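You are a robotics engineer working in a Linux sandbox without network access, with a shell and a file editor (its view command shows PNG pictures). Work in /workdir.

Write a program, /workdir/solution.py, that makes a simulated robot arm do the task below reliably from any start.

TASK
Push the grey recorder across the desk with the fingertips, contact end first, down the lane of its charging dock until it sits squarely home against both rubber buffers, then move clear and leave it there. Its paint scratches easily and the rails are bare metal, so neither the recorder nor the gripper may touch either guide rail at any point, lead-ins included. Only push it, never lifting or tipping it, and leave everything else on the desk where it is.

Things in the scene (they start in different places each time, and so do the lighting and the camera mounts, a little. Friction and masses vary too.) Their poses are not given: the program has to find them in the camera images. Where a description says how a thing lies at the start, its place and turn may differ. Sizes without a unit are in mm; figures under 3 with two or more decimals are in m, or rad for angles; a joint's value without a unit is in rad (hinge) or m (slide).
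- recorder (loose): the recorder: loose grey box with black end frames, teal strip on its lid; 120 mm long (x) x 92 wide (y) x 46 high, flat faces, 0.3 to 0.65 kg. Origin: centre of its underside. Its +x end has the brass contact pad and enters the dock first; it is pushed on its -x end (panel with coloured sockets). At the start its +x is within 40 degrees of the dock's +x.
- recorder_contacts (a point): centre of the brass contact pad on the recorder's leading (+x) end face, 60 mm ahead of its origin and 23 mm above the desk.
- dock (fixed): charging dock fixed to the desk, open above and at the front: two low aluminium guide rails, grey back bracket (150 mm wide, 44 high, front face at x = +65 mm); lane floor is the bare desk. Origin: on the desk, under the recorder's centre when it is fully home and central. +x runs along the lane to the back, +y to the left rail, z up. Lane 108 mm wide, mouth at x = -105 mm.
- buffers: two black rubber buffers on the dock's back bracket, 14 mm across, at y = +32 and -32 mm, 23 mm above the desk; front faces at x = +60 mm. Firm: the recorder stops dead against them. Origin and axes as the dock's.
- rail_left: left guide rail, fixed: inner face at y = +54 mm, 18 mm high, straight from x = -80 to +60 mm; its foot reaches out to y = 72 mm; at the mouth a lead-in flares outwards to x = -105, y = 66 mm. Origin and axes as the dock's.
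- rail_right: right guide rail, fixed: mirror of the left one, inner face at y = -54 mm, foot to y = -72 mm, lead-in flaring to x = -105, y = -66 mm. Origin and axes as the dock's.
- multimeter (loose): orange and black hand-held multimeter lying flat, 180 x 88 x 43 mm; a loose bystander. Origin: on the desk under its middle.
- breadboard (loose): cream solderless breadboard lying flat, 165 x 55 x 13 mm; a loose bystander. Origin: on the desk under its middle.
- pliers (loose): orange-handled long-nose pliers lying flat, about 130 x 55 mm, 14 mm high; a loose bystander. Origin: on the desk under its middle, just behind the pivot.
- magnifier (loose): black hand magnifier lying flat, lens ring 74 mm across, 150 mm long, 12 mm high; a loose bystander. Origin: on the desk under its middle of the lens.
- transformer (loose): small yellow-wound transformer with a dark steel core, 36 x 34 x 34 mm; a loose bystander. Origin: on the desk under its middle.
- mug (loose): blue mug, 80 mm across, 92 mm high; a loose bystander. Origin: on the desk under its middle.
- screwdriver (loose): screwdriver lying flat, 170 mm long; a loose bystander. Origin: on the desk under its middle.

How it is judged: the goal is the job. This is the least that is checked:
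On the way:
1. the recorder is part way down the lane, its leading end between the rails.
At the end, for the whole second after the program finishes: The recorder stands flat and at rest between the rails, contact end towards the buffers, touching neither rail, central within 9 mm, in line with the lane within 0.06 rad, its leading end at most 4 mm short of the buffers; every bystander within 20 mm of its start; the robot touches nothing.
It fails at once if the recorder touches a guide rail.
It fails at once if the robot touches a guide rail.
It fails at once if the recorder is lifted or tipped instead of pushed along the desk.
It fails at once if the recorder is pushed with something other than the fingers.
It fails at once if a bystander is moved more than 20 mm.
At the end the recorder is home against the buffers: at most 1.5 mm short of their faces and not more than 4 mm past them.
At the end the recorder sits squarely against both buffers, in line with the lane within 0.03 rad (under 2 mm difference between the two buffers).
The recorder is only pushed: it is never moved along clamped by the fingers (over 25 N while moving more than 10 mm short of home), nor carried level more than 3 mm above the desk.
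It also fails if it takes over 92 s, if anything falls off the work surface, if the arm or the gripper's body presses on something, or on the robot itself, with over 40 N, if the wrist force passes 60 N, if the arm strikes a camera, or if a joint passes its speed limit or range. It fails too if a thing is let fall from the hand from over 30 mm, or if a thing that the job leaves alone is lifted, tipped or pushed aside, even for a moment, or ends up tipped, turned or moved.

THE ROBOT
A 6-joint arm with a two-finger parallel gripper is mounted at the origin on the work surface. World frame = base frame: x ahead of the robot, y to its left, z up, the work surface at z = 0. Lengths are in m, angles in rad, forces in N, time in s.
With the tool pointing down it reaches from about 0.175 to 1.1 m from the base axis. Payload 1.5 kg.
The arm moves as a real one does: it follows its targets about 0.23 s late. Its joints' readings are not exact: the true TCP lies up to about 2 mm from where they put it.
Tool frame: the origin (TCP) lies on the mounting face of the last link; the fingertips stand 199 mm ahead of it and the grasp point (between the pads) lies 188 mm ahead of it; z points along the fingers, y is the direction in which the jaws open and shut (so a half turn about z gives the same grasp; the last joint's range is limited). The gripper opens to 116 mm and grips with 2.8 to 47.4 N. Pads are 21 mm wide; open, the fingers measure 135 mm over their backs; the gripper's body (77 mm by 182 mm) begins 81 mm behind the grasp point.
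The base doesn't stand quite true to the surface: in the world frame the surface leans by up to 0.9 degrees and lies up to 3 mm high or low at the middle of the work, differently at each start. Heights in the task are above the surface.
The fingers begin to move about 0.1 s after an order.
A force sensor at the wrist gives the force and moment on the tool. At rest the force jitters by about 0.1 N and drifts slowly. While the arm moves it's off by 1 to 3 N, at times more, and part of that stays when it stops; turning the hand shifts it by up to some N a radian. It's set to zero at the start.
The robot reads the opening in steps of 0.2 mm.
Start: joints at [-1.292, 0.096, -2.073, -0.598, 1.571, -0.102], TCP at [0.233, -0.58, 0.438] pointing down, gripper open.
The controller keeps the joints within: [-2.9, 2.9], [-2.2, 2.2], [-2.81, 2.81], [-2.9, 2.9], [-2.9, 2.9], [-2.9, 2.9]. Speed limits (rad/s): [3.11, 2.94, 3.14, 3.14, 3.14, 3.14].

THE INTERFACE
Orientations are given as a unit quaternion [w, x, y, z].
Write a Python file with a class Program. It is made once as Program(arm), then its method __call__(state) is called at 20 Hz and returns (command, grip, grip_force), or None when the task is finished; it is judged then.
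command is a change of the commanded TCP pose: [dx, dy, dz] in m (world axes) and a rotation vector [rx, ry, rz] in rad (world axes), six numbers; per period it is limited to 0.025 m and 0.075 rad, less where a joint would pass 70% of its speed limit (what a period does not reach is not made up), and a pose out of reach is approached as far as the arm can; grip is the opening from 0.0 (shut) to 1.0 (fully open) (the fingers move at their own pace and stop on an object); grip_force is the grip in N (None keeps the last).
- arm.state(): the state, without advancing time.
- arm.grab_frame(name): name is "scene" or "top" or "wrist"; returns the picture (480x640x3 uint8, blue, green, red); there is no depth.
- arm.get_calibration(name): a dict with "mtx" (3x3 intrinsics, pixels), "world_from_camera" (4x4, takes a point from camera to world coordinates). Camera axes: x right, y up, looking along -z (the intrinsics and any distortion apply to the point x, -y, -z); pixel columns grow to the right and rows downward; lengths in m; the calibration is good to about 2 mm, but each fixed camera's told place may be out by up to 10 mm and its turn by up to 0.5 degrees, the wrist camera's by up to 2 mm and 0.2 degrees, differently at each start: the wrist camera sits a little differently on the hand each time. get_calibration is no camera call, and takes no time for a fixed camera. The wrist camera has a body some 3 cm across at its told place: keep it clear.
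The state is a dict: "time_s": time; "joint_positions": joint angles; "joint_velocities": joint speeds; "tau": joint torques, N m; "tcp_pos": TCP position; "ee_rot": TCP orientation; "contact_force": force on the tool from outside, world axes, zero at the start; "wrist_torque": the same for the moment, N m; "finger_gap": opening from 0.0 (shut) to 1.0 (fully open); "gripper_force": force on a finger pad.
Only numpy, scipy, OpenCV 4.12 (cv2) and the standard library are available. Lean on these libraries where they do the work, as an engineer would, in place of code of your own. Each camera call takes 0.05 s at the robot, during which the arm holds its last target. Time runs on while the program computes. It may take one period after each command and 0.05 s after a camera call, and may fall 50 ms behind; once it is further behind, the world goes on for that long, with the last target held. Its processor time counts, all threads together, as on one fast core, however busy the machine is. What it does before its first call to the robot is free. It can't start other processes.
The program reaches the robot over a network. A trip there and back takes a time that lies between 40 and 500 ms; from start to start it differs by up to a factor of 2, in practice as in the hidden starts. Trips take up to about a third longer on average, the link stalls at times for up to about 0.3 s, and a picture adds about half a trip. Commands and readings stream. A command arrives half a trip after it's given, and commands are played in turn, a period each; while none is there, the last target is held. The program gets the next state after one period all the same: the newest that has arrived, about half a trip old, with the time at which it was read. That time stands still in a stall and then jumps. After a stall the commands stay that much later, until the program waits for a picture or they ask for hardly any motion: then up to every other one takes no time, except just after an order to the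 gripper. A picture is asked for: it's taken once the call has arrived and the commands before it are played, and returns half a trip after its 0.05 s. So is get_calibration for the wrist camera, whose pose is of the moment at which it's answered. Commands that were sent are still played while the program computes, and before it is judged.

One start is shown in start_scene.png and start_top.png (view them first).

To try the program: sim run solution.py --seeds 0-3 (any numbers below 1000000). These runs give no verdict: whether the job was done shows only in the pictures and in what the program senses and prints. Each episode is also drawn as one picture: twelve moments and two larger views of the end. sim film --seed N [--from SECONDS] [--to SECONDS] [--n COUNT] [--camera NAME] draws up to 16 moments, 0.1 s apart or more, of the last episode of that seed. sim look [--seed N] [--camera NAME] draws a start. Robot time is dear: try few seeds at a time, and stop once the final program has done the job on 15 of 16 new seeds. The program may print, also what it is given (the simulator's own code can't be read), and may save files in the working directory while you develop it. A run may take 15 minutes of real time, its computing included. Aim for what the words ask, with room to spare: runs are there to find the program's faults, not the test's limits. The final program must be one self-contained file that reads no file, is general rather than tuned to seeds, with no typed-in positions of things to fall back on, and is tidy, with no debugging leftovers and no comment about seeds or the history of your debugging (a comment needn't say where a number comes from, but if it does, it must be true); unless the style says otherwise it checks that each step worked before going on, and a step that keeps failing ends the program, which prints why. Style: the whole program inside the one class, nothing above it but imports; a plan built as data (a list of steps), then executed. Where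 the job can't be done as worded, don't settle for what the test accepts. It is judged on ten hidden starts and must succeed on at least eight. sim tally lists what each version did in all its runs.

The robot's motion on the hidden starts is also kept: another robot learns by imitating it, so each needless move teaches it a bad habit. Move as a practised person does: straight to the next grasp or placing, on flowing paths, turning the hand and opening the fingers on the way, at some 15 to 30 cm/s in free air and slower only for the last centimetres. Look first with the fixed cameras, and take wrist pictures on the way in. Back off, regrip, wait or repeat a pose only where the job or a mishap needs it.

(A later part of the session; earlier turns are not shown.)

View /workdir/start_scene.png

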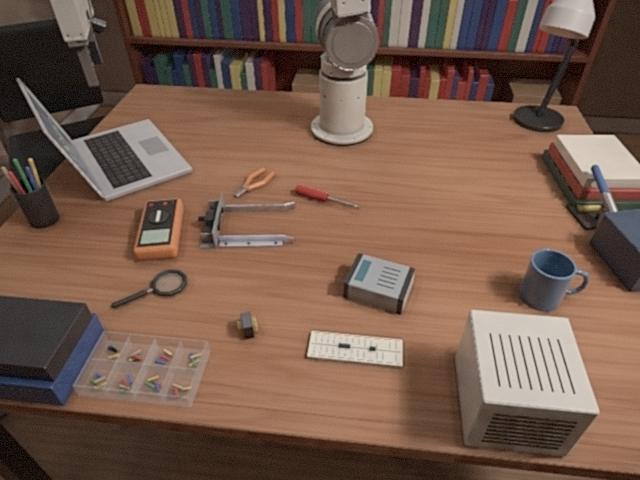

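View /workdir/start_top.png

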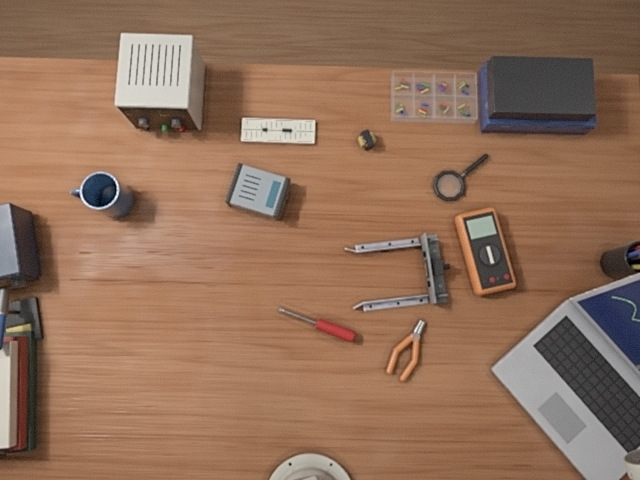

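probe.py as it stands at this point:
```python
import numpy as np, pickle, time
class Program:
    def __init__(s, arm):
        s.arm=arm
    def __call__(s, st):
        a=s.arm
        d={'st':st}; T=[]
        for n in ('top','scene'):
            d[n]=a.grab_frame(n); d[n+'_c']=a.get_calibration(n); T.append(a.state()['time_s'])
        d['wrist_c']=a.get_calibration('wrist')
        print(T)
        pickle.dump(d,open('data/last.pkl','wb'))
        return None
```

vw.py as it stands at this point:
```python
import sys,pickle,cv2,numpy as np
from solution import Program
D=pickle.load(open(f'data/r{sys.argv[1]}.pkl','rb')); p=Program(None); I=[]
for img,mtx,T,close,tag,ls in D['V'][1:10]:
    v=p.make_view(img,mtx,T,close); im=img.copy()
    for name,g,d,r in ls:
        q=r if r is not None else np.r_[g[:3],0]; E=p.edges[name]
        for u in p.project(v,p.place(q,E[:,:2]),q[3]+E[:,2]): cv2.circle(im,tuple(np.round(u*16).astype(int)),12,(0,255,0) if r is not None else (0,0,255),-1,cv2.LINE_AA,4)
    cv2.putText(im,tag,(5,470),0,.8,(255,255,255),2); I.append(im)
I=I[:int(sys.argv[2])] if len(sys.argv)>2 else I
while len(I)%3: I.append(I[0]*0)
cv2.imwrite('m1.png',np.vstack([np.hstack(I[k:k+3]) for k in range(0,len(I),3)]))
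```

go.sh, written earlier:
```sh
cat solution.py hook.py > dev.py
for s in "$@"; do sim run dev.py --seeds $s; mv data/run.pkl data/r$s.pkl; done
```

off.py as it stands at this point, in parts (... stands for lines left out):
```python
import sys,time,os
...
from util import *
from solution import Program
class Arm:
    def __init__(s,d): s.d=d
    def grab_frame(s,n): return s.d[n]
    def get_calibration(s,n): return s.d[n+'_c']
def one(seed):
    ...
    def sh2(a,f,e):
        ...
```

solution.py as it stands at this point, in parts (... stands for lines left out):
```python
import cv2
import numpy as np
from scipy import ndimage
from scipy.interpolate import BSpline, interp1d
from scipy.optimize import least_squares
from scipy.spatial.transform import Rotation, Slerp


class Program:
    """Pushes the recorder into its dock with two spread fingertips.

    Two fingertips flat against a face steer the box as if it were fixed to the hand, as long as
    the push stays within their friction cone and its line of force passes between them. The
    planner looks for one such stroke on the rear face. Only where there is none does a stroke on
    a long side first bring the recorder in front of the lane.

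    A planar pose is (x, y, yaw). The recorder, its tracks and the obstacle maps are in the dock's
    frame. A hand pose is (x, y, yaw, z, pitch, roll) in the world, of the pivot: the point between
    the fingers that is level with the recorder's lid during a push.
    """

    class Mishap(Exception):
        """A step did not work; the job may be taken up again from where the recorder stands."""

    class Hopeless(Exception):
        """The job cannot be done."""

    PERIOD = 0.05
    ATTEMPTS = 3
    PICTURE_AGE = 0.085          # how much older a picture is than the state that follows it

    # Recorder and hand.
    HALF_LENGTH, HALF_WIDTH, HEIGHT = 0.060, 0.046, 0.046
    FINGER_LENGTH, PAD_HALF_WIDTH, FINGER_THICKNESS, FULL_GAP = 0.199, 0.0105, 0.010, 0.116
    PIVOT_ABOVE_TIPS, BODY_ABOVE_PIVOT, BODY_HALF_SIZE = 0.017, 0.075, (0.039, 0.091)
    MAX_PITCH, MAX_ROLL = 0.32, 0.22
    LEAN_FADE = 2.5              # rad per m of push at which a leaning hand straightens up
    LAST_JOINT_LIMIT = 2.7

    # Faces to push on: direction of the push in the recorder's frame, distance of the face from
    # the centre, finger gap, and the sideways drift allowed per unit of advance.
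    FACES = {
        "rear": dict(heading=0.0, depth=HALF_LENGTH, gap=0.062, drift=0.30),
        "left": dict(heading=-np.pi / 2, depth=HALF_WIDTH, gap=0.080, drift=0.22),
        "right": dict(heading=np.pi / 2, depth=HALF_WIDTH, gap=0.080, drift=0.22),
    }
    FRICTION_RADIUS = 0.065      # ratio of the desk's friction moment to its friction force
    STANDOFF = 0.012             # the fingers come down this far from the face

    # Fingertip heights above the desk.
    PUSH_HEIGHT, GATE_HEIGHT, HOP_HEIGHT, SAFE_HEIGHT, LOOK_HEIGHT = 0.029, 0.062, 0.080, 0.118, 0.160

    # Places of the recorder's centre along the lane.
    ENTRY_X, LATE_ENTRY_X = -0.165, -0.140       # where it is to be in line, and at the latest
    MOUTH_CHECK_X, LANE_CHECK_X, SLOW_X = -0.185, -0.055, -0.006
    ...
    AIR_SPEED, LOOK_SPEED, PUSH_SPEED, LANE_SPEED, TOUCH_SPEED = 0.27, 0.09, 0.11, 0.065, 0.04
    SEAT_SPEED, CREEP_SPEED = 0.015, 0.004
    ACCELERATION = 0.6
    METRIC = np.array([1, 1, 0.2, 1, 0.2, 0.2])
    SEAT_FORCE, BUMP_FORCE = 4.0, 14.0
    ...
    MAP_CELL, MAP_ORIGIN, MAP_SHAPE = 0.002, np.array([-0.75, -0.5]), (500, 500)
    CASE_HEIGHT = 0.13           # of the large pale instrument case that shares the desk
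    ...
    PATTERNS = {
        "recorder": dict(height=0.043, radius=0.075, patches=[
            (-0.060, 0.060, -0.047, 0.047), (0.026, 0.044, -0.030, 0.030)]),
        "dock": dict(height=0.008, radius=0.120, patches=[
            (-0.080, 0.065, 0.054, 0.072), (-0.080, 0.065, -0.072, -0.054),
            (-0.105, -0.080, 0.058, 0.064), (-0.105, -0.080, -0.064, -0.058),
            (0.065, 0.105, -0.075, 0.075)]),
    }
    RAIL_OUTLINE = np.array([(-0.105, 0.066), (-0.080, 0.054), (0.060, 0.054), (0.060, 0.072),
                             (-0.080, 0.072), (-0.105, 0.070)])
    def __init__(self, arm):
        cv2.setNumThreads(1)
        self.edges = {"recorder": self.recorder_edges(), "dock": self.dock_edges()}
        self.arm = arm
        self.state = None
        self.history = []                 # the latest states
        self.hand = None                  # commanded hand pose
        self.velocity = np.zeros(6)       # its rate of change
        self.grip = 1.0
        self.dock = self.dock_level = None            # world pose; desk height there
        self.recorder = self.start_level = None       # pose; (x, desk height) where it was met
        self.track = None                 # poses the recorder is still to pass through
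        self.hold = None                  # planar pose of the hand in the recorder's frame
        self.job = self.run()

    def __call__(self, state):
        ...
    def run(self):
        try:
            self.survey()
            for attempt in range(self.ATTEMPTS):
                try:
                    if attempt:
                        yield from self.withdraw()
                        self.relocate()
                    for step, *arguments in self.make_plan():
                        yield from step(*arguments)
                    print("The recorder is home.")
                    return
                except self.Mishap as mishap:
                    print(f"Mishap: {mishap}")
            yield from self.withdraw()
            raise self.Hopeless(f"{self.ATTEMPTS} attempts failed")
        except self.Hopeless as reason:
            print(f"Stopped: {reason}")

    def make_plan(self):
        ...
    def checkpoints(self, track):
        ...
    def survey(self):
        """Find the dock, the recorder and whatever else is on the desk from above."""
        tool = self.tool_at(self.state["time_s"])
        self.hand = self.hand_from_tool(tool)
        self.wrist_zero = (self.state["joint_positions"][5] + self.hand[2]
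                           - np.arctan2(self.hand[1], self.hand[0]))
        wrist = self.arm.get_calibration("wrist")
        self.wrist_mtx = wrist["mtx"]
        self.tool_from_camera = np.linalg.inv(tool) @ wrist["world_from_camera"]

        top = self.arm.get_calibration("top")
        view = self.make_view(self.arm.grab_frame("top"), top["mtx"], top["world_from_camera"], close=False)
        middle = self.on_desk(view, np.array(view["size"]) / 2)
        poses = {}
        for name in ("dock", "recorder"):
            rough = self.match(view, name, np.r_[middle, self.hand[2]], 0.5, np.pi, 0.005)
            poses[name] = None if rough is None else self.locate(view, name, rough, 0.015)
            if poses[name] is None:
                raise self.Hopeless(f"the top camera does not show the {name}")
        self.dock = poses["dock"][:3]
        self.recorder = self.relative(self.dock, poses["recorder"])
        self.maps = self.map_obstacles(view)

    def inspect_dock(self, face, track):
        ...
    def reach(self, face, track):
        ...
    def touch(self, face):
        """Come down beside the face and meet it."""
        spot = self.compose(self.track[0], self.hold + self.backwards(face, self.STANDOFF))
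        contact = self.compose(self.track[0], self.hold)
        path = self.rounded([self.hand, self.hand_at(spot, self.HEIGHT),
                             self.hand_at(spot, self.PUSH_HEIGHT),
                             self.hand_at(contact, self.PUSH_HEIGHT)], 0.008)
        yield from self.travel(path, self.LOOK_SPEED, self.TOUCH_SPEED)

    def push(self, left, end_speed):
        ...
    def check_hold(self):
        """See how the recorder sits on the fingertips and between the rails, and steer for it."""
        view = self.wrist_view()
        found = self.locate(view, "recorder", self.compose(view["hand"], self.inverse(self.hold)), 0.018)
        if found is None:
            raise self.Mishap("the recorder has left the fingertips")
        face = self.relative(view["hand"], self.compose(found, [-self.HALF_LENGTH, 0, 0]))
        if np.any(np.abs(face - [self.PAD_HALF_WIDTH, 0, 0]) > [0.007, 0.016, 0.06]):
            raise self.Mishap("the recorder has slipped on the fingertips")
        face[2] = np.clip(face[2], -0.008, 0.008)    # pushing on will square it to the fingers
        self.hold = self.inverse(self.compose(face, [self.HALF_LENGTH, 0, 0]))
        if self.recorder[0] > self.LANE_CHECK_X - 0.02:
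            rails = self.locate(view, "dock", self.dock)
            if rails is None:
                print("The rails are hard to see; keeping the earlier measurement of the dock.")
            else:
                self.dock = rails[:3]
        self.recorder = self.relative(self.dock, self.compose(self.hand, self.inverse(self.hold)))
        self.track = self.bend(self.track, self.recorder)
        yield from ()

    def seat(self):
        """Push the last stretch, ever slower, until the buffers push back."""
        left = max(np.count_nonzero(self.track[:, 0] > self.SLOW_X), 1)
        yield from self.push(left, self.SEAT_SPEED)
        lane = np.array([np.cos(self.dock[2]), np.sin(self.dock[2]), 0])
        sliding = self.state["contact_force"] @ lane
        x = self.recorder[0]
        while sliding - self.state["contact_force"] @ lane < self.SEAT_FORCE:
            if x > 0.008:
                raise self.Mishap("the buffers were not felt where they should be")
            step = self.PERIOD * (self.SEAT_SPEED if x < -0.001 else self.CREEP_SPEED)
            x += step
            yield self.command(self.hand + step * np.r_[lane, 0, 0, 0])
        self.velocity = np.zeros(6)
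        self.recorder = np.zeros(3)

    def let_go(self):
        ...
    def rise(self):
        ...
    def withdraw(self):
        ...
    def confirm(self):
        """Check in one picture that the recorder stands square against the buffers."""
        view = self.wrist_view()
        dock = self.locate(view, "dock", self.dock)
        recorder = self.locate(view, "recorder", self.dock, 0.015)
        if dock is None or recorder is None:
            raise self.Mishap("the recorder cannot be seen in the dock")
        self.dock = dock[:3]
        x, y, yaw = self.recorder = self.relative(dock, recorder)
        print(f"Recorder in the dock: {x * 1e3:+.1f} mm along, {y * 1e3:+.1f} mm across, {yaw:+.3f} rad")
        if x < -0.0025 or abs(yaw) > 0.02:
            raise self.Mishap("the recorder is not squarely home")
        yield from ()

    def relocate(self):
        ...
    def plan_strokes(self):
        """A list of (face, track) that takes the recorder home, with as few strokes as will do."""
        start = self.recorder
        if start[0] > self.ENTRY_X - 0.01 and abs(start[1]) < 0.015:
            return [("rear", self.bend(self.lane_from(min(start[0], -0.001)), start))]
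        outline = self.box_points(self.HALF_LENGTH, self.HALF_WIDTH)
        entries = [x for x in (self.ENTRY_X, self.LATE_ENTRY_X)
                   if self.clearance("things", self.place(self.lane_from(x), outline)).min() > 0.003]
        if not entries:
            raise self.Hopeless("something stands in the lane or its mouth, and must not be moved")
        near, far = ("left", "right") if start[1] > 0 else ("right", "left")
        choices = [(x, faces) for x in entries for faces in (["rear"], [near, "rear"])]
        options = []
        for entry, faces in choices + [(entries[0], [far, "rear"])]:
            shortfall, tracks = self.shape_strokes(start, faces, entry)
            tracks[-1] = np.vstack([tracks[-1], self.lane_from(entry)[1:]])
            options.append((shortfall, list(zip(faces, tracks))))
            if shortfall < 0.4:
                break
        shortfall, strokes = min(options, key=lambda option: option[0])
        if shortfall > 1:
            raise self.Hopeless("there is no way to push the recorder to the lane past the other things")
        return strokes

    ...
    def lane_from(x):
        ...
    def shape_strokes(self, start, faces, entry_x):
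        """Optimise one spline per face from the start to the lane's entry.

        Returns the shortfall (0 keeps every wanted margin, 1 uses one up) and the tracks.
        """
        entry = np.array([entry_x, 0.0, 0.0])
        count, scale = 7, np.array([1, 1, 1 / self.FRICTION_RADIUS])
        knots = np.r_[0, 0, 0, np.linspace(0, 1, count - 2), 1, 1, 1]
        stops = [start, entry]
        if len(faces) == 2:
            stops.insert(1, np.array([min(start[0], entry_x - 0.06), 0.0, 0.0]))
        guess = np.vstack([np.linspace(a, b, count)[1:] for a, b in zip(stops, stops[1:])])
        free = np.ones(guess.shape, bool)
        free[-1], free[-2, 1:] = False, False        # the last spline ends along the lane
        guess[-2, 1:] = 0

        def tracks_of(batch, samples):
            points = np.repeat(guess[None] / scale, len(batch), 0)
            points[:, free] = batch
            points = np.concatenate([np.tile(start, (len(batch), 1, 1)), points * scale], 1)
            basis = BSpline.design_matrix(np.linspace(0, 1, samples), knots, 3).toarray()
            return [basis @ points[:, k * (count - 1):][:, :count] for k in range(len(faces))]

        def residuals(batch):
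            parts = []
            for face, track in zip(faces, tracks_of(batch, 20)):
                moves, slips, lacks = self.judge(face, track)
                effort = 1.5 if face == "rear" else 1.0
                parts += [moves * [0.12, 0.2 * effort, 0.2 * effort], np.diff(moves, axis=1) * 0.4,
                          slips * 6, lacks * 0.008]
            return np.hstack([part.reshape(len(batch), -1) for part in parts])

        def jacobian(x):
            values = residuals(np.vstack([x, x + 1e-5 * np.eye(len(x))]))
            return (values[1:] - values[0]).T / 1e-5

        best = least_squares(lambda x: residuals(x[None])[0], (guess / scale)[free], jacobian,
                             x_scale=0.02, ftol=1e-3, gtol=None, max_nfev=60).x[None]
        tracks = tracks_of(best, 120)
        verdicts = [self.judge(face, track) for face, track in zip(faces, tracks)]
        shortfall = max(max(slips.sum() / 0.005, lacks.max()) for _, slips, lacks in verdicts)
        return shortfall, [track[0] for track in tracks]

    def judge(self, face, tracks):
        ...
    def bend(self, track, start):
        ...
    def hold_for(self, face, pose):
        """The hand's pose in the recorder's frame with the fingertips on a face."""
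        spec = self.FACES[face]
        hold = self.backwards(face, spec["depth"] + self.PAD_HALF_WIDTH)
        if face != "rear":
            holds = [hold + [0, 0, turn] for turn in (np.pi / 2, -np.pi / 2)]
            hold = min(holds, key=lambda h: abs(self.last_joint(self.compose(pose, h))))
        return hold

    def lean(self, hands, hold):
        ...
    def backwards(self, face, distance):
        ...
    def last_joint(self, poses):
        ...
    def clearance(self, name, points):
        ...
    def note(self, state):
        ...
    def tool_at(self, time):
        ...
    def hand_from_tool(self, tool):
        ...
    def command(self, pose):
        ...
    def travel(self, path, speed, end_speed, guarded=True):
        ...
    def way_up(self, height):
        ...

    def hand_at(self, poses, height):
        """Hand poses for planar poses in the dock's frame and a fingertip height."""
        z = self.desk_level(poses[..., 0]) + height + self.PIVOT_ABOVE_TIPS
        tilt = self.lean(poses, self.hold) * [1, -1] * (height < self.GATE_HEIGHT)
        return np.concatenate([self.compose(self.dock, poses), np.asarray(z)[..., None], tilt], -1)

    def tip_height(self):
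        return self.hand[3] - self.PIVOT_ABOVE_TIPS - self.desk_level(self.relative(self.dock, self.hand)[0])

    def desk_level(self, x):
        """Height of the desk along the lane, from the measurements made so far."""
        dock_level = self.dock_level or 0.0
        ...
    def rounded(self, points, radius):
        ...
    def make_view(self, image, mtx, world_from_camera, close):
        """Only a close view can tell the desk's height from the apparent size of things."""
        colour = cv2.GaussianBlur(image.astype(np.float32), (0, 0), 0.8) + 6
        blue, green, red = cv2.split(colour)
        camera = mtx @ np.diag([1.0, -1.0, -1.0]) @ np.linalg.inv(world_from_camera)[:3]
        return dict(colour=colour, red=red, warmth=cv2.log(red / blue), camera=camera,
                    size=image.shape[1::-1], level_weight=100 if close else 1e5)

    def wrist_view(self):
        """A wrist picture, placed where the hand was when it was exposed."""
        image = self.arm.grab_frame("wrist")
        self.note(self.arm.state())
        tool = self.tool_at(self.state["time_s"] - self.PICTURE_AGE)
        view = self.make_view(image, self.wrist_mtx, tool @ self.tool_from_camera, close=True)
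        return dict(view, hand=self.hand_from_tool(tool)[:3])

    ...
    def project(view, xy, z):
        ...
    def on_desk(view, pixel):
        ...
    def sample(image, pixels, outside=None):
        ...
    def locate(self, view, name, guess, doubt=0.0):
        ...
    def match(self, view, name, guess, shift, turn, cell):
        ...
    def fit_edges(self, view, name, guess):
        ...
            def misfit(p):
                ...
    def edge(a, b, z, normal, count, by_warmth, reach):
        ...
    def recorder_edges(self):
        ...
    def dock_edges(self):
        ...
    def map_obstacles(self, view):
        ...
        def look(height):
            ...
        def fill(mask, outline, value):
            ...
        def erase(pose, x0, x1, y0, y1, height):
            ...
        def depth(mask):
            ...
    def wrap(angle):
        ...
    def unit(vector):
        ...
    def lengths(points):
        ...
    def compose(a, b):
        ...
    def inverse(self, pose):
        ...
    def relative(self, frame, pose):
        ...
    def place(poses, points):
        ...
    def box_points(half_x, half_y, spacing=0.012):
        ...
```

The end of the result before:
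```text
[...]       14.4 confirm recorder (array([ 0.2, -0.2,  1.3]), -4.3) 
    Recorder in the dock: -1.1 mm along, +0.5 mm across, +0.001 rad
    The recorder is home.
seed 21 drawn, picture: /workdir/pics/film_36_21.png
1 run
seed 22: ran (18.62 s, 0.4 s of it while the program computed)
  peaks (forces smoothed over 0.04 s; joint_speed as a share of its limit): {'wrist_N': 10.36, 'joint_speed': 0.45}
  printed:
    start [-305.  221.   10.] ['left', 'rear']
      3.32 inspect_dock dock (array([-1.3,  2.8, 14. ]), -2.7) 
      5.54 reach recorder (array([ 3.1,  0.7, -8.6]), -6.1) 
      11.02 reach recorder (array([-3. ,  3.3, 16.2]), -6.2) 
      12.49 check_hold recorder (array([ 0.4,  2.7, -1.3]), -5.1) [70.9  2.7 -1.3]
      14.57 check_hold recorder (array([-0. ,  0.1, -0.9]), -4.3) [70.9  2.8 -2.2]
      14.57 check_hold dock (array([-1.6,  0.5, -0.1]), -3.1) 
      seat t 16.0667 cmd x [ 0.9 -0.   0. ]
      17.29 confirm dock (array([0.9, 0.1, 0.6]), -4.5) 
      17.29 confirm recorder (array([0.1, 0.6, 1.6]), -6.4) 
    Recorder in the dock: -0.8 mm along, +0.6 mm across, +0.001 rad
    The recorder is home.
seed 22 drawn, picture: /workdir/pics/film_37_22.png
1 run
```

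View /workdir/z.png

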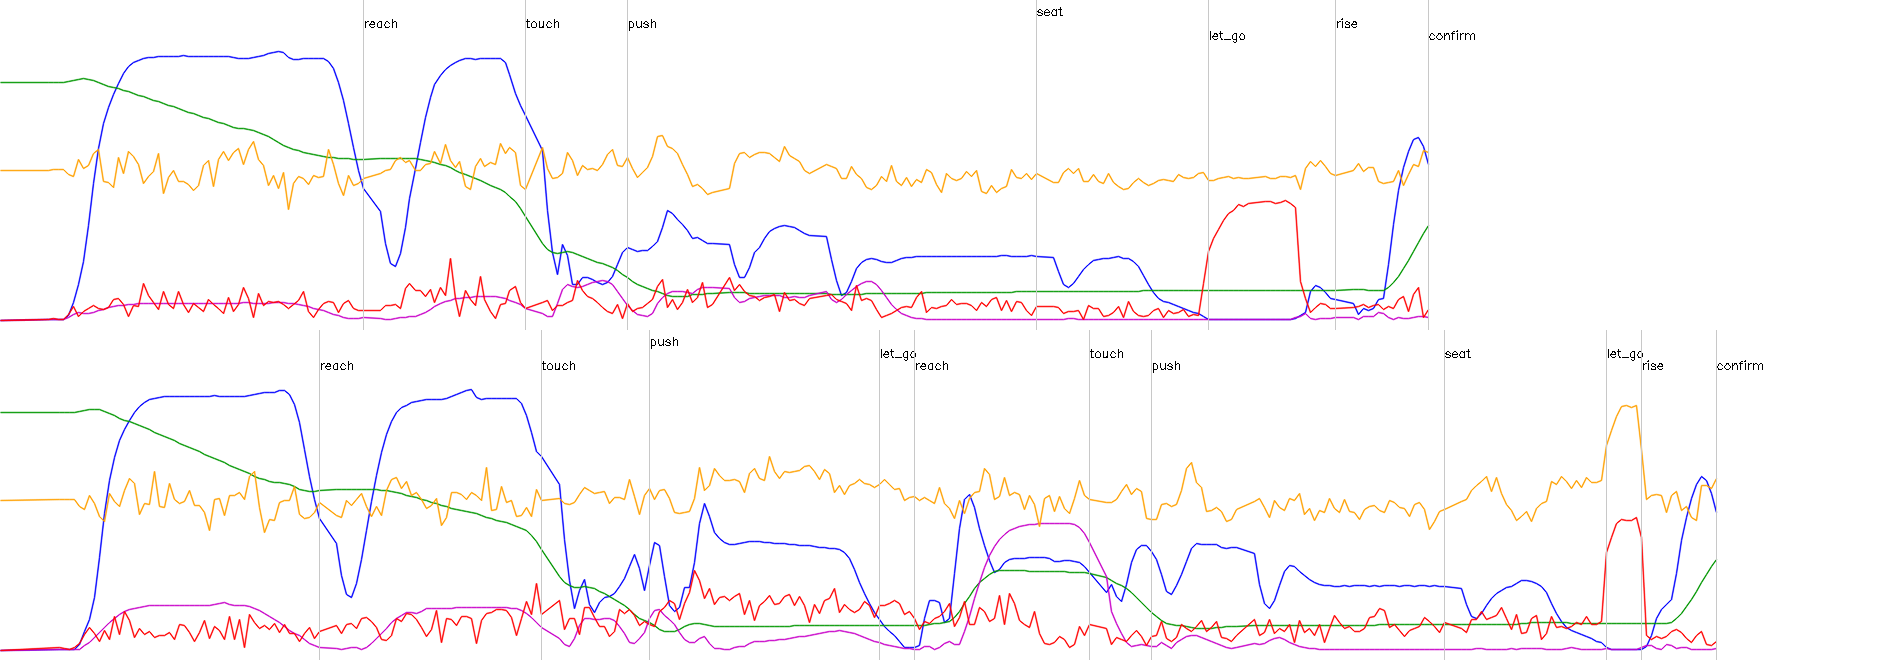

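```bash
cd /workdir; python3 - <<'E'
exec(open('ed.py').read())
between("        path = self.rounded([self.hand, self.hand_at(spot, self.HEIGHT),","    def push(",'''        beside, down = (self.hand_at(spot, height) for height in (self.HEIGHT, self.PUSH_HEIGHT))
        against = np.r_[self.hand_at(contact, self.PUSH_HEIGHT)[:4], down[4:]]
        path = self.rounded([self.hand, beside, down, against], 0.008)
        yield from self.travel(path, self.LOOK_SPEED, self.TOUCH_SPEED)

''')
rep("        yield from ()\n","",2)
rep("yield from step(*arguments)","yield from step(*arguments) or ()     # only steps that move yield")
rep('''            self.velocity = np.zeros(6)
            yield from self.let_go()
''','''            self.velocity = np.zeros(6)
            self.recorder = self.held_pose()
            yield from self.let_go()
''')
rep("self.recorder = self.relative(self.dock, self.compose(self.hand, self.inverse(self.hold)))","self.recorder = self.held_pose()")
rep("    def tip_height(self):",'''    def held_pose(self):
        """Where the recorder will stand on the fingertips once the arm has caught up."""
        return self.relative(self.dock, self.compose(self.hand, self.inverse(self.hold)))

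    def tip_height(self):''')
between('''    def wrist_view(self):''',"        view = self.make_view(image, self.wrist_mtx",'''    def grab(self, name):
        """A picture, and how much longer than usual it took to arrive."""
        before = self.arm.state()
        image = self.arm.grab_frame(name)
        self.note(before)
        self.note(self.arm.state())
        took = self.state["time_s"] - before["time_s"]
        self.picture_time = min(self.picture_time, took)
        return image, took - self.picture_time

    def wrist_view(self):
        """A wrist picture, placed where the hand was when it was exposed. A picture held up by a
        stall of the link while the hand moved cannot be placed, and is taken again."""
        for _ in range(4):
            image, delay = self.grab("wrist")
            exposed = self.state["time_s"] - self.PICTURE_AGE
            tool = self.tool_at(exposed)
            if delay < 0.03 or np.linalg.norm((tool - self.tool_at(exposed - delay))[:2, 3]) < 0.002:
                break
''')
rep('self.arm.grab_frame("top")','self.grab("top")[0]')
rep("        self.hand = None                  # commanded","        self.picture_time = 0.15          # the shortest a picture has taken, or a usual figure\n        self.wrist_mtx = self.tool_from_camera = self.wrist_zero = self.maps = None\n        self.hand = None                  # commanded")
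rep('''        self.wrist_zero = (self.state["joint_positions"][5] + self.hand[2]
                           - np.arctan2(self.hand[1], self.hand[0]))
''','''        bearing = np.arctan2(self.hand[1], self.hand[0])
        self.wrist_zero = self.state["joint_positions"][5] + self.hand[2] - bearing
''')
save()
E
cat >> hook.py <<'E'
    def grab(s,n):
        r=super().grab(n); s.D=getattr(s,'D',[])+[round(r[1]+s.picture_time,3)]
        if s.__dict__.get('cur')=='confirm': print('  picture times',s.D)
        return r
E
sed -i "s/    def grab_frame(s,n): return s.d\[n\]/    def grab_frame(s,n): return s.d[n]\n    def state(s): return s.d['st']/" off.py
for s in $(seq 100 139); do sim run probe.py --seeds $s >/dev/null; mv data/last.pkl data/s$s.pkl; done
python3 off.py 100 120; cp m1.png m2.png; python3 off.py 120 140
```

View /workdir/m2.png

View /workdir/m1.png

```text
100 [-465.  -51.   45.] [('rear', 0.0)] 0.23 0.03
101 [-256.  -71.   -4.] [('rear', 6.41), ('right', 0.0)] 0.22 0.16
102 [-188. -206.   -6.] [('rear', 24.6), ('right', 0.01)] 0.21 0.14
103 [-291.   91.    6.] ['something stands in the lane o'] 0.21 0.0
104 [-394. -103.   15.] [('rear', 0.0)] 0.21 0.02
105 [-393.   64.   21.] [('rear', 0.01)] 0.21 0.04
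106 [-368.   93.  -24.] [('rear', 0.0)] 0.21 0.03
107 [-449. -152.   11.] [('rear', 0.0)] 0.22 0.03
108 [-328. -178.   24.] [('rear', 0.02)] 0.21 0.04
109 [-239.  -69.   -1.] [('rear', 8.25), ('right', 0.0)] 0.21 0.11
110 [-340. -136.   20.] [('rear', 0.0)] 0.21 0.03
111 [-234.  136.    9.] [('rear', 19.12), ('left', 0.0)] 0.22 0.12
112 [-324.  -15.   -2.] [('rear', 0.0)] 0.22 0.01
113 [-481.   13.   -9.] [('rear', 0.0)] 0.21 0.01
114 [-349.   24.   -1.] [('rear', 0.0)] 0.21 0.01
115 [-275.   90.  -14.] ['something stands in the lane o'] 0.2 0.0
116 [-202.  117.  -24.] [('rear', 13.58), ('left', 0.0)] 0.21 0.14
117 [-416.   92.   10.] [('rear', 0.0)] 0.21 0.04
118 [-276.   13.    8.] [('rear', 0.0)] 0.21 0.01
119 [-305. -163.  -23.] [('rear', 10.26), ('right', 0.25)] 0.2 0.21
120 [-442.  139.    0.] [('rear', 0.01)] 0.21 0.04
121 [-301.  227.  -26.] [('rear', 0.25)] 0.2 0.12
122 [-208.   49.   -8.] [('rear', 6.45), ('left', 0.0)] 0.21 0.14
123 [-502. -120.   -4.] [('rear', 0.0)] 0.2 0.03
124 [-272.  177.   -6.] [('rear', 8.6), ('left', 0.0)] 0.21 0.1
125 [-341. -152.    8.] [('rear', 0.07)] 0.22 0.08
126 [-216.  -84.   -3.] [('rear', 15.66), ('right', 0.01)] 0.21 0.11
127 [-458.   14.    9.] [('rear', 0.0)] 0.21 0.02
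128 [-215.  -77.   24.] [('rear', 6.33), ('right', 0.0)] 0.21 0.13
129 [-258.  113.  -27.] [('rear', 2.73), ('left', 0.01)] 0.22 0.11
130 [-362.   16.    1.] [('rear', 0.0)] 0.21 0.01
131 [-328. -152.   -4.] [('rear', 1.46), ('right', 0.0)] 0.21 0.12
132 [-222.  117.   13.] [('rear', 21.19), ('left', 0.0)] 0.21 0.14
133 [-287.  -44.   17.] [('rear', 0.0)] 0.21 0.02
134 [-243.  -97.   -0.] [('rear', 11.64), ('right', 0.0)] 0.21 0.09
135 [-259.  126.  -20.] [('rear', 5.24), ('left', 0.0)] 0.22 0.08
136 [-375.  -93.   -1.] [('rear', 0.01)] 0.21 0.07
137 [-426.  208.   -4.] [('rear', 0.03)] 0.21 0.09
138 [-344.  195.  -23.] [('rear', 0.87), ('left', 0.01)] 0.22 0.1
139 [-143. -146.   -1.] [('rear', 35.6), ('right', 2.66), ('rear', 30.38), ('right', 2.69), ('left', 36.07), 'there is no way to push the re'] 0.22 0.54
```

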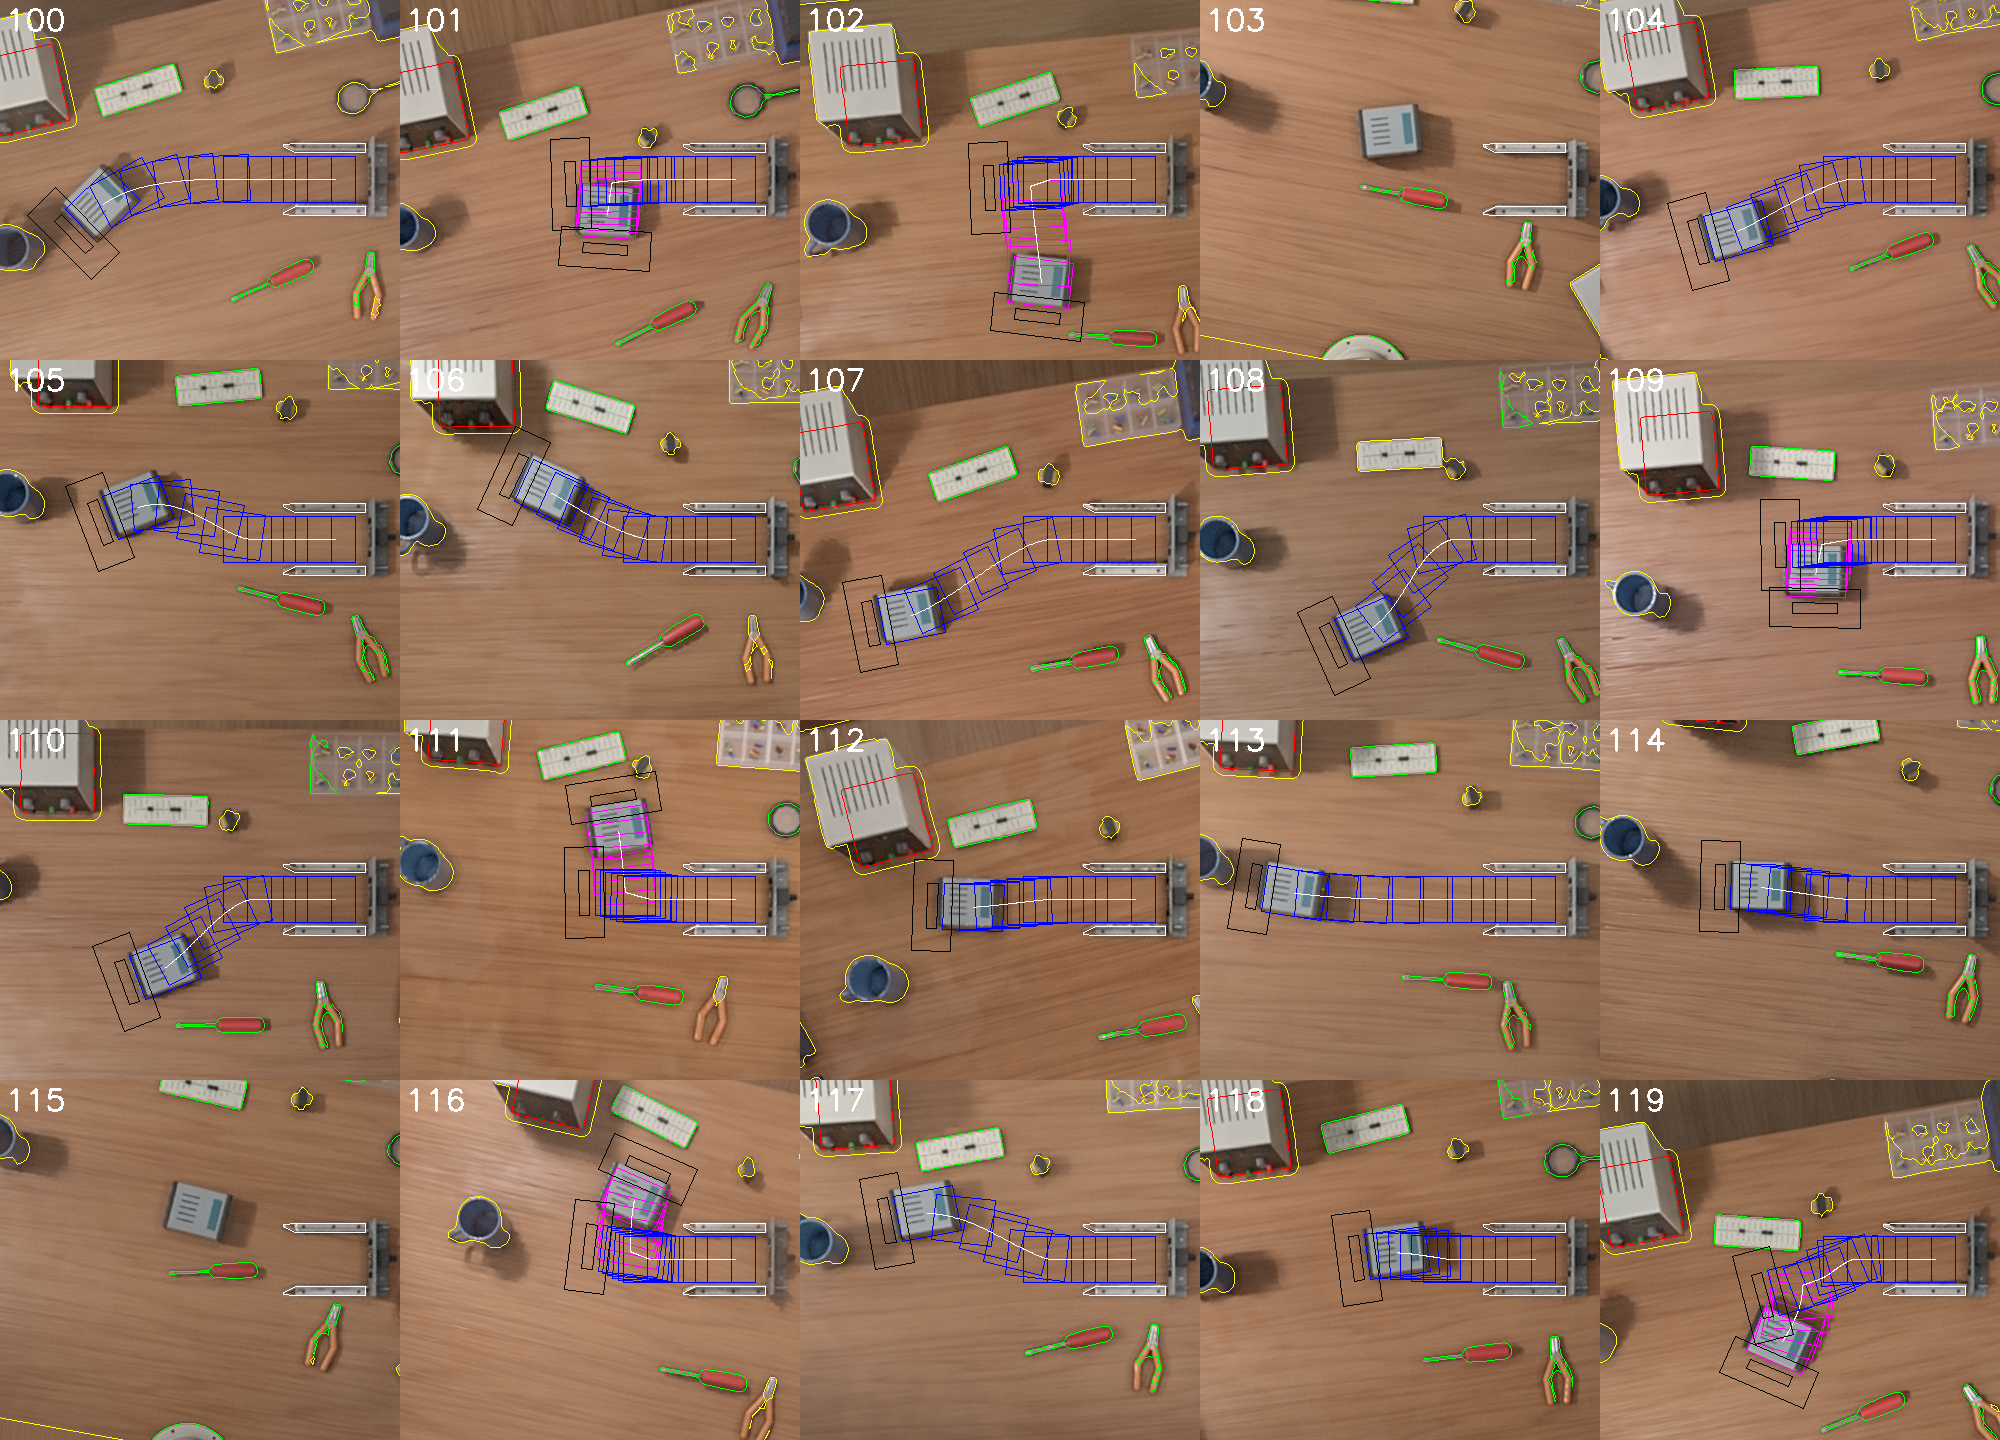

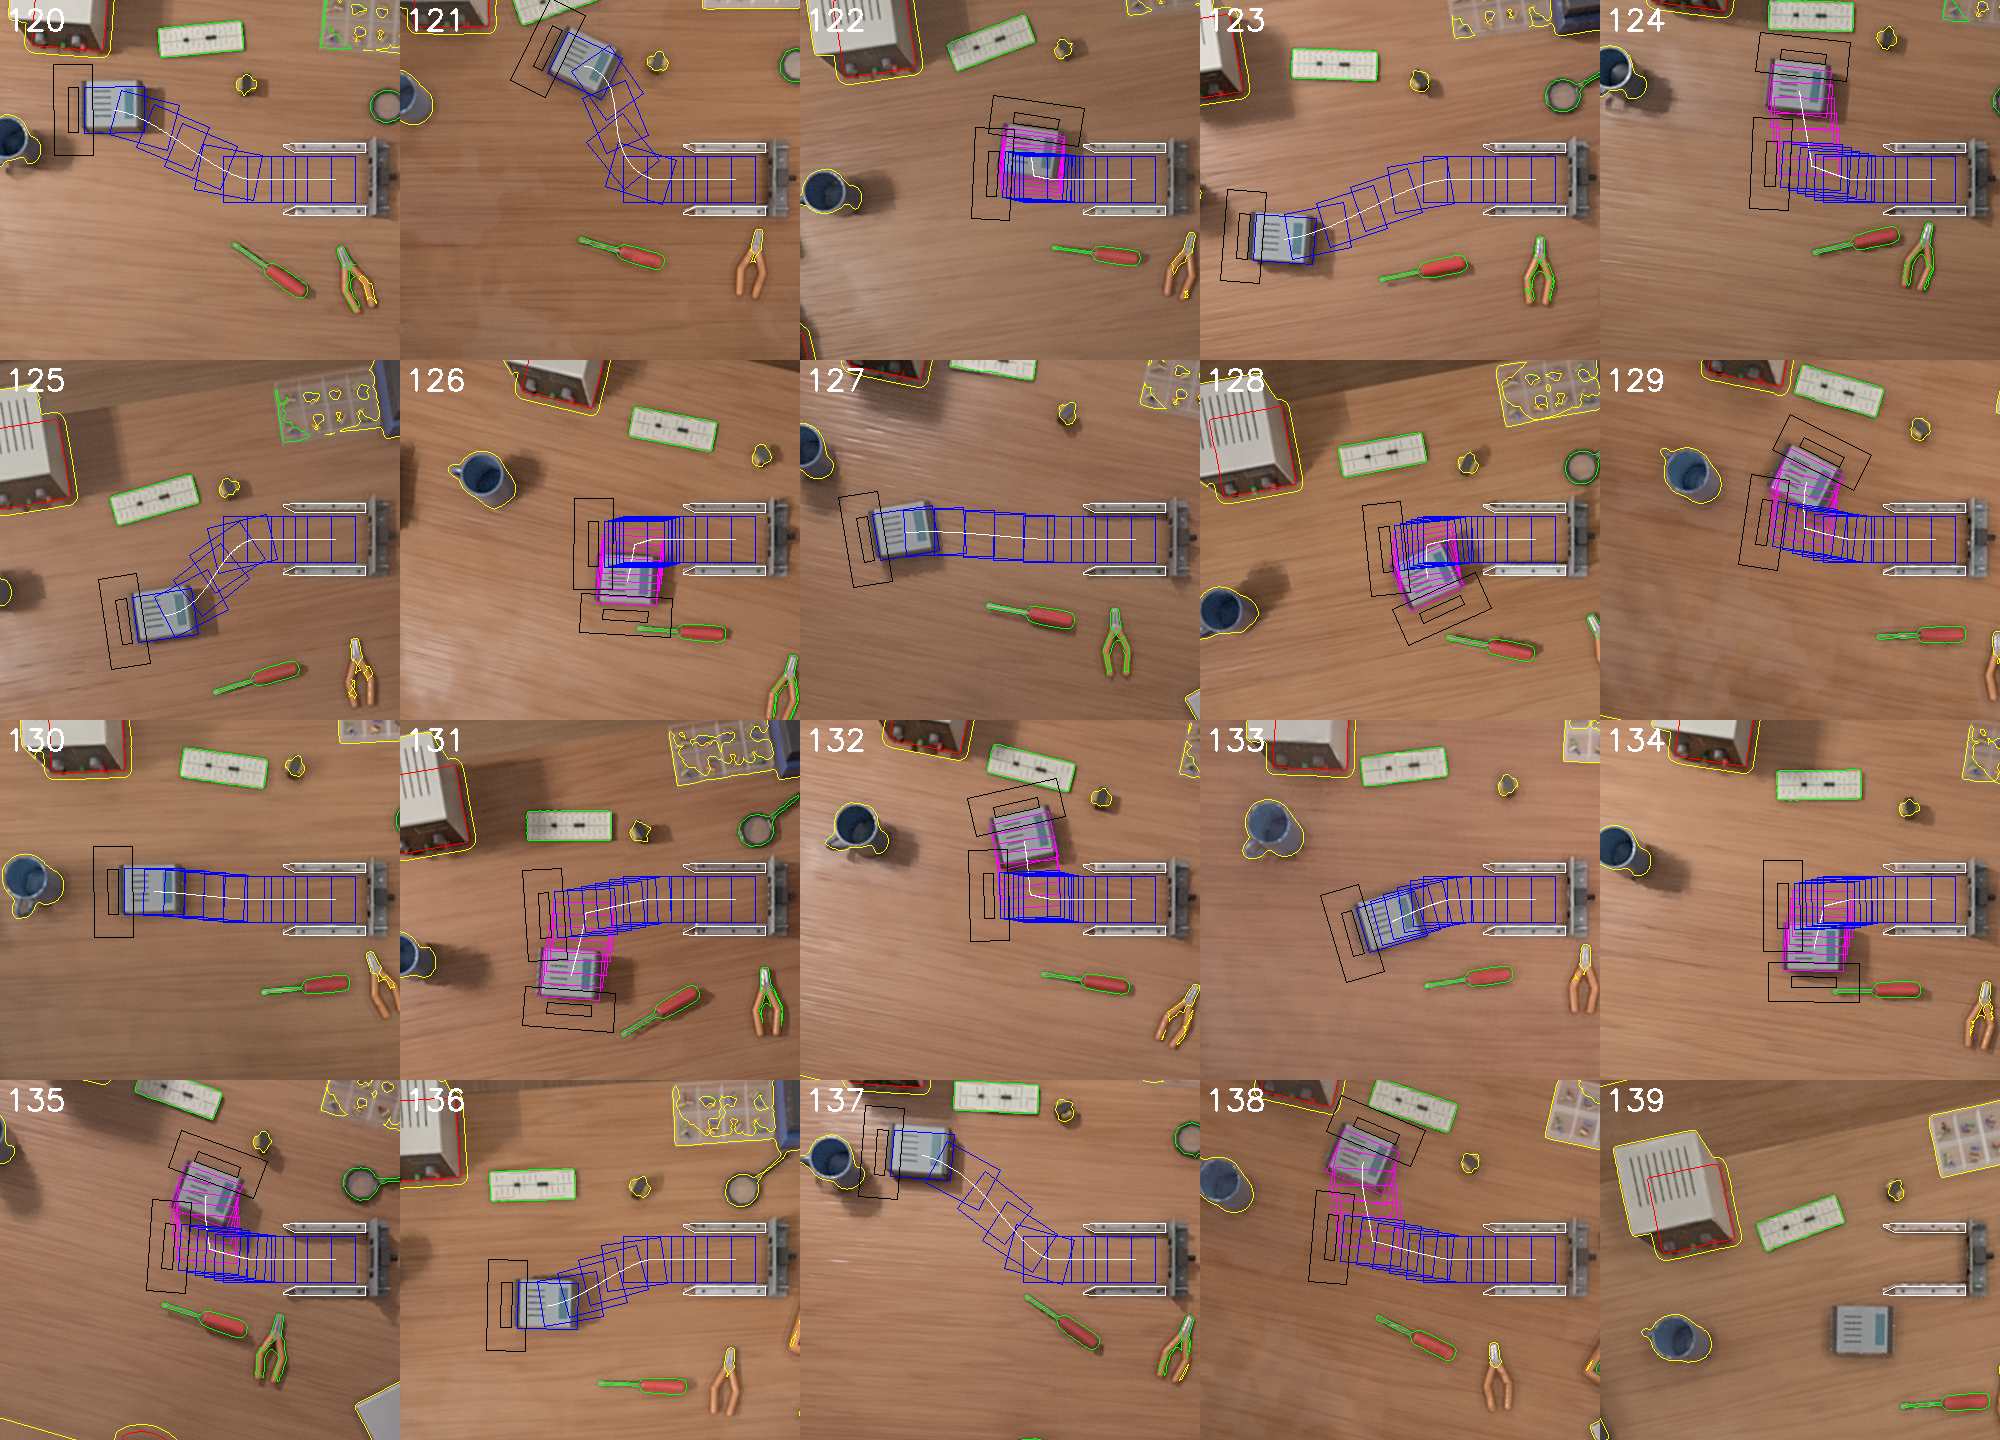

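```bash
cd /workdir; python3 - <<'E'
exec(open('ed.py').read())
rep('''        "right": dict(heading=np.pi / 2, depth=HALF_WIDTH, gap=0.080, drift=0.22),
''','''        "right": dict(heading=np.pi / 2, depth=HALF_WIDTH, gap=0.080, drift=0.22),
        "front": dict(heading=np.pi, depth=HALF_LENGTH, gap=0.062, drift=0.22),
''')
rep('''        options = []
        for entry, faces in choices + [(entries[0], [far, "rear"])]:''','''        choices += [(entries[0], [far, "rear"]), (entries[0], ["front", near, "rear"])]
        options = []
        for entry, faces in choices:''')
between("        stops = [start, entry]","        guess = np.vstack",'''        back = min(start[0], entry_x - 0.06)
        ends = dict(front=[back, *start[1:]], left=[back, 0, 0], right=[back, 0, 0], rear=[entry_x, 0, 0])
        stops = [start] + [ends[face] for face in faces]
''')
rep("        entry = np.array([entry_x, 0.0, 0.0])\n","")
rep("            holds = [hold + [0, 0, turn] for turn in (np.pi / 2, -np.pi / 2)]\n",
    "            turns = spec[\"heading\"], spec[\"heading\"] - np.copysign(np.pi, spec[\"heading\"])\n            holds = [hold + [0, 0, turn] for turn in turns]\n")
rep("self.make_view(image, self.wrist_mtx,","self.make_view(image[:self.WRIST_ROWS], self.wrist_mtx,")
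rep("    PICTURE_AGE =","    WRIST_ROWS = 410             # below this row the wrist camera sees only the gripper's body\n    PICTURE_AGE =")
rep('''Only where there is none does a stroke on
    a long side first bring the recorder in front of the lane.''','''Only where there is none does a stroke on
    a long side first bring the recorder in front of the lane (after one on the front face, if it
    starts beside a rail).''')
save()
E
python3 off.py 139 140;  python3 off.py 15 16; bash go.sh 139 121 119; python3 vw.py 139
```

View /workdir/m1.png

```text
139 [-143. -146.   -1.] [('rear', 35.6), ('right', 2.66), ('rear', 30.38), ('right', 2.69), ('left', 36.07), ('front', 0.45)] 0.23 0.77
15 [-144. -246.    6.] [('rear', 18.5), ('right', 0.89), ('left', 53.81), ('front', 0.89)] 0.22 0.75
seed 139: stopped at 15.06 s: the program stopped with an error, or used up its computing time (15.06 s, 1.14 s of it while the program computed)
  peaks (forces smoothed over 0.04 s; joint_speed as a share of its limit): {'wrist_N': 3.07, 'joint_speed': 0.45}
  printed:
    Traceback (most recent call last):
      File "/workdir/dev.py", line 817, in __call__
        try: r=super().__call__(st)
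               ~~~~~~~~~~~~~~~~^^^^
      File "/workdir/dev.py", line 102, in __call__
        return next(self.job, None)
      File "/workdir/dev.py", line 115, in run
        yield from step(*arguments) or ()     # only steps that move yield
        ^^^^^^^^^^^^^^^^^^^^^^^^^^^^^^^^^
      File "/workdir/dev.py", line 829, in g
        yield from f(*a)
    TypeError: 'NoneType' object is not iterable
    start [-143. -146.   -1.] ['front', 'right', 'rear']
      4.67 inspect_dock dock (array([-2.7, -9.6,  5.5]), -0.9) 
      5.95 reach recorder (array([-2. ,  2.1, -4.7]), -0.8) 
      9.73 reach recorder (array([0.7, 2.5, 6.4]), -2.4) 
      13.91 reach recorder (array([ 3. , -0.6, 11.5]), -3.3) 
      15.03 check_hold recorder (array([ 0. , -2.6,  0.1]), -2.0) [70.5 -2.6  0.1]
seed 139 drawn, picture: /workdir/pics/film_78_139.png
1 run
seed 121: stopped at 7.23 s: the program stopped with an error, or used up its computing time (7.23 s, 0.39 s of it while the program computed)
  peaks (forces smoothed over 0.04 s; joint_speed as a share of its limit): {'wrist_N': 2.98, 'joint_speed': 0.24}
  printed:
    Traceback (most recent call last):
      File "/workdir/dev.py", line 817, in __call__
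        try: r=super().__call__(st)
               ~~~~~~~~~~~~~~~~^^^^
      File "/workdir/dev.py", line 102, in __call__
        return next(self.job, None)
      File "/workdir/dev.py", line 115, in run
        yield from step(*arguments) or ()     # only steps that move yield
        ^^^^^^^^^^^^^^^^^^^^^^^^^^^^^^^^^
      File "/workdir/dev.py", line 829, in g
        yield from f(*a)
    TypeError: 'NoneType' object is not iterable
    start [-301.  226.  -26.] ['rear']
      3.04 inspect_dock dock (array([-4.5,  7.9, 12.1]), -0.6) 
      5.05 reach recorder (array([1.2, 1.6, 3.5]), -1.1) 
      7.22 check_hold recorder (array([ 2.3, -2.5,  0.2]), -2.4) [72.8 -2.5  0.2]
seed 121 drawn, picture: /workdir/pics/film_79_121.png
1 run
seed 119: stopped at 12.27 s: the program stopped with an error, or used up its computing time (12.27 s, 0.51 s of it while the program computed)
  peaks (forces smoothed over 0.04 s; joint_speed as a share of its limit): {'wrist_N': 3.26, 'joint_speed': 0.44}
  printed:
    Traceback (most recent call last):
      File "/workdir/dev.py", line 817, in __call__
        try: r=super().__call__(st)
               ~~~~~~~~~~~~~~~~^^^^
      File "/workdir/dev.py", line 102, in __call__
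        return next(self.job, None)
      File "/workdir/dev.py", line 115, in run
        yield from step(*arguments) or ()     # only steps that move yield
        ^^^^^^^^^^^^^^^^^^^^^^^^^^^^^^^^^
      File "/workdir/dev.py", line 829, in g
        yield from f(*a)
    TypeError: 'NoneType' object is not iterable
    start [-305. -163.  -23.] ['right', 'rear']
      3.51 inspect_dock dock (array([10.6,  1. ,  8.1]), -2.3) 
      5.22 reach recorder (array([-1. ,  2.4, -6.8]), -1.8) 
      10.33 reach recorder (array([-3.5, -0.9,  0.4]), -4.1) 
      12.25 check_hold recorder (array([-1. , -0.8, -4.6]), -3.4) [69.5 -0.8 -4.6]
seed 119 drawn, picture: /workdir/pics/film_80_119.png
1 run
```

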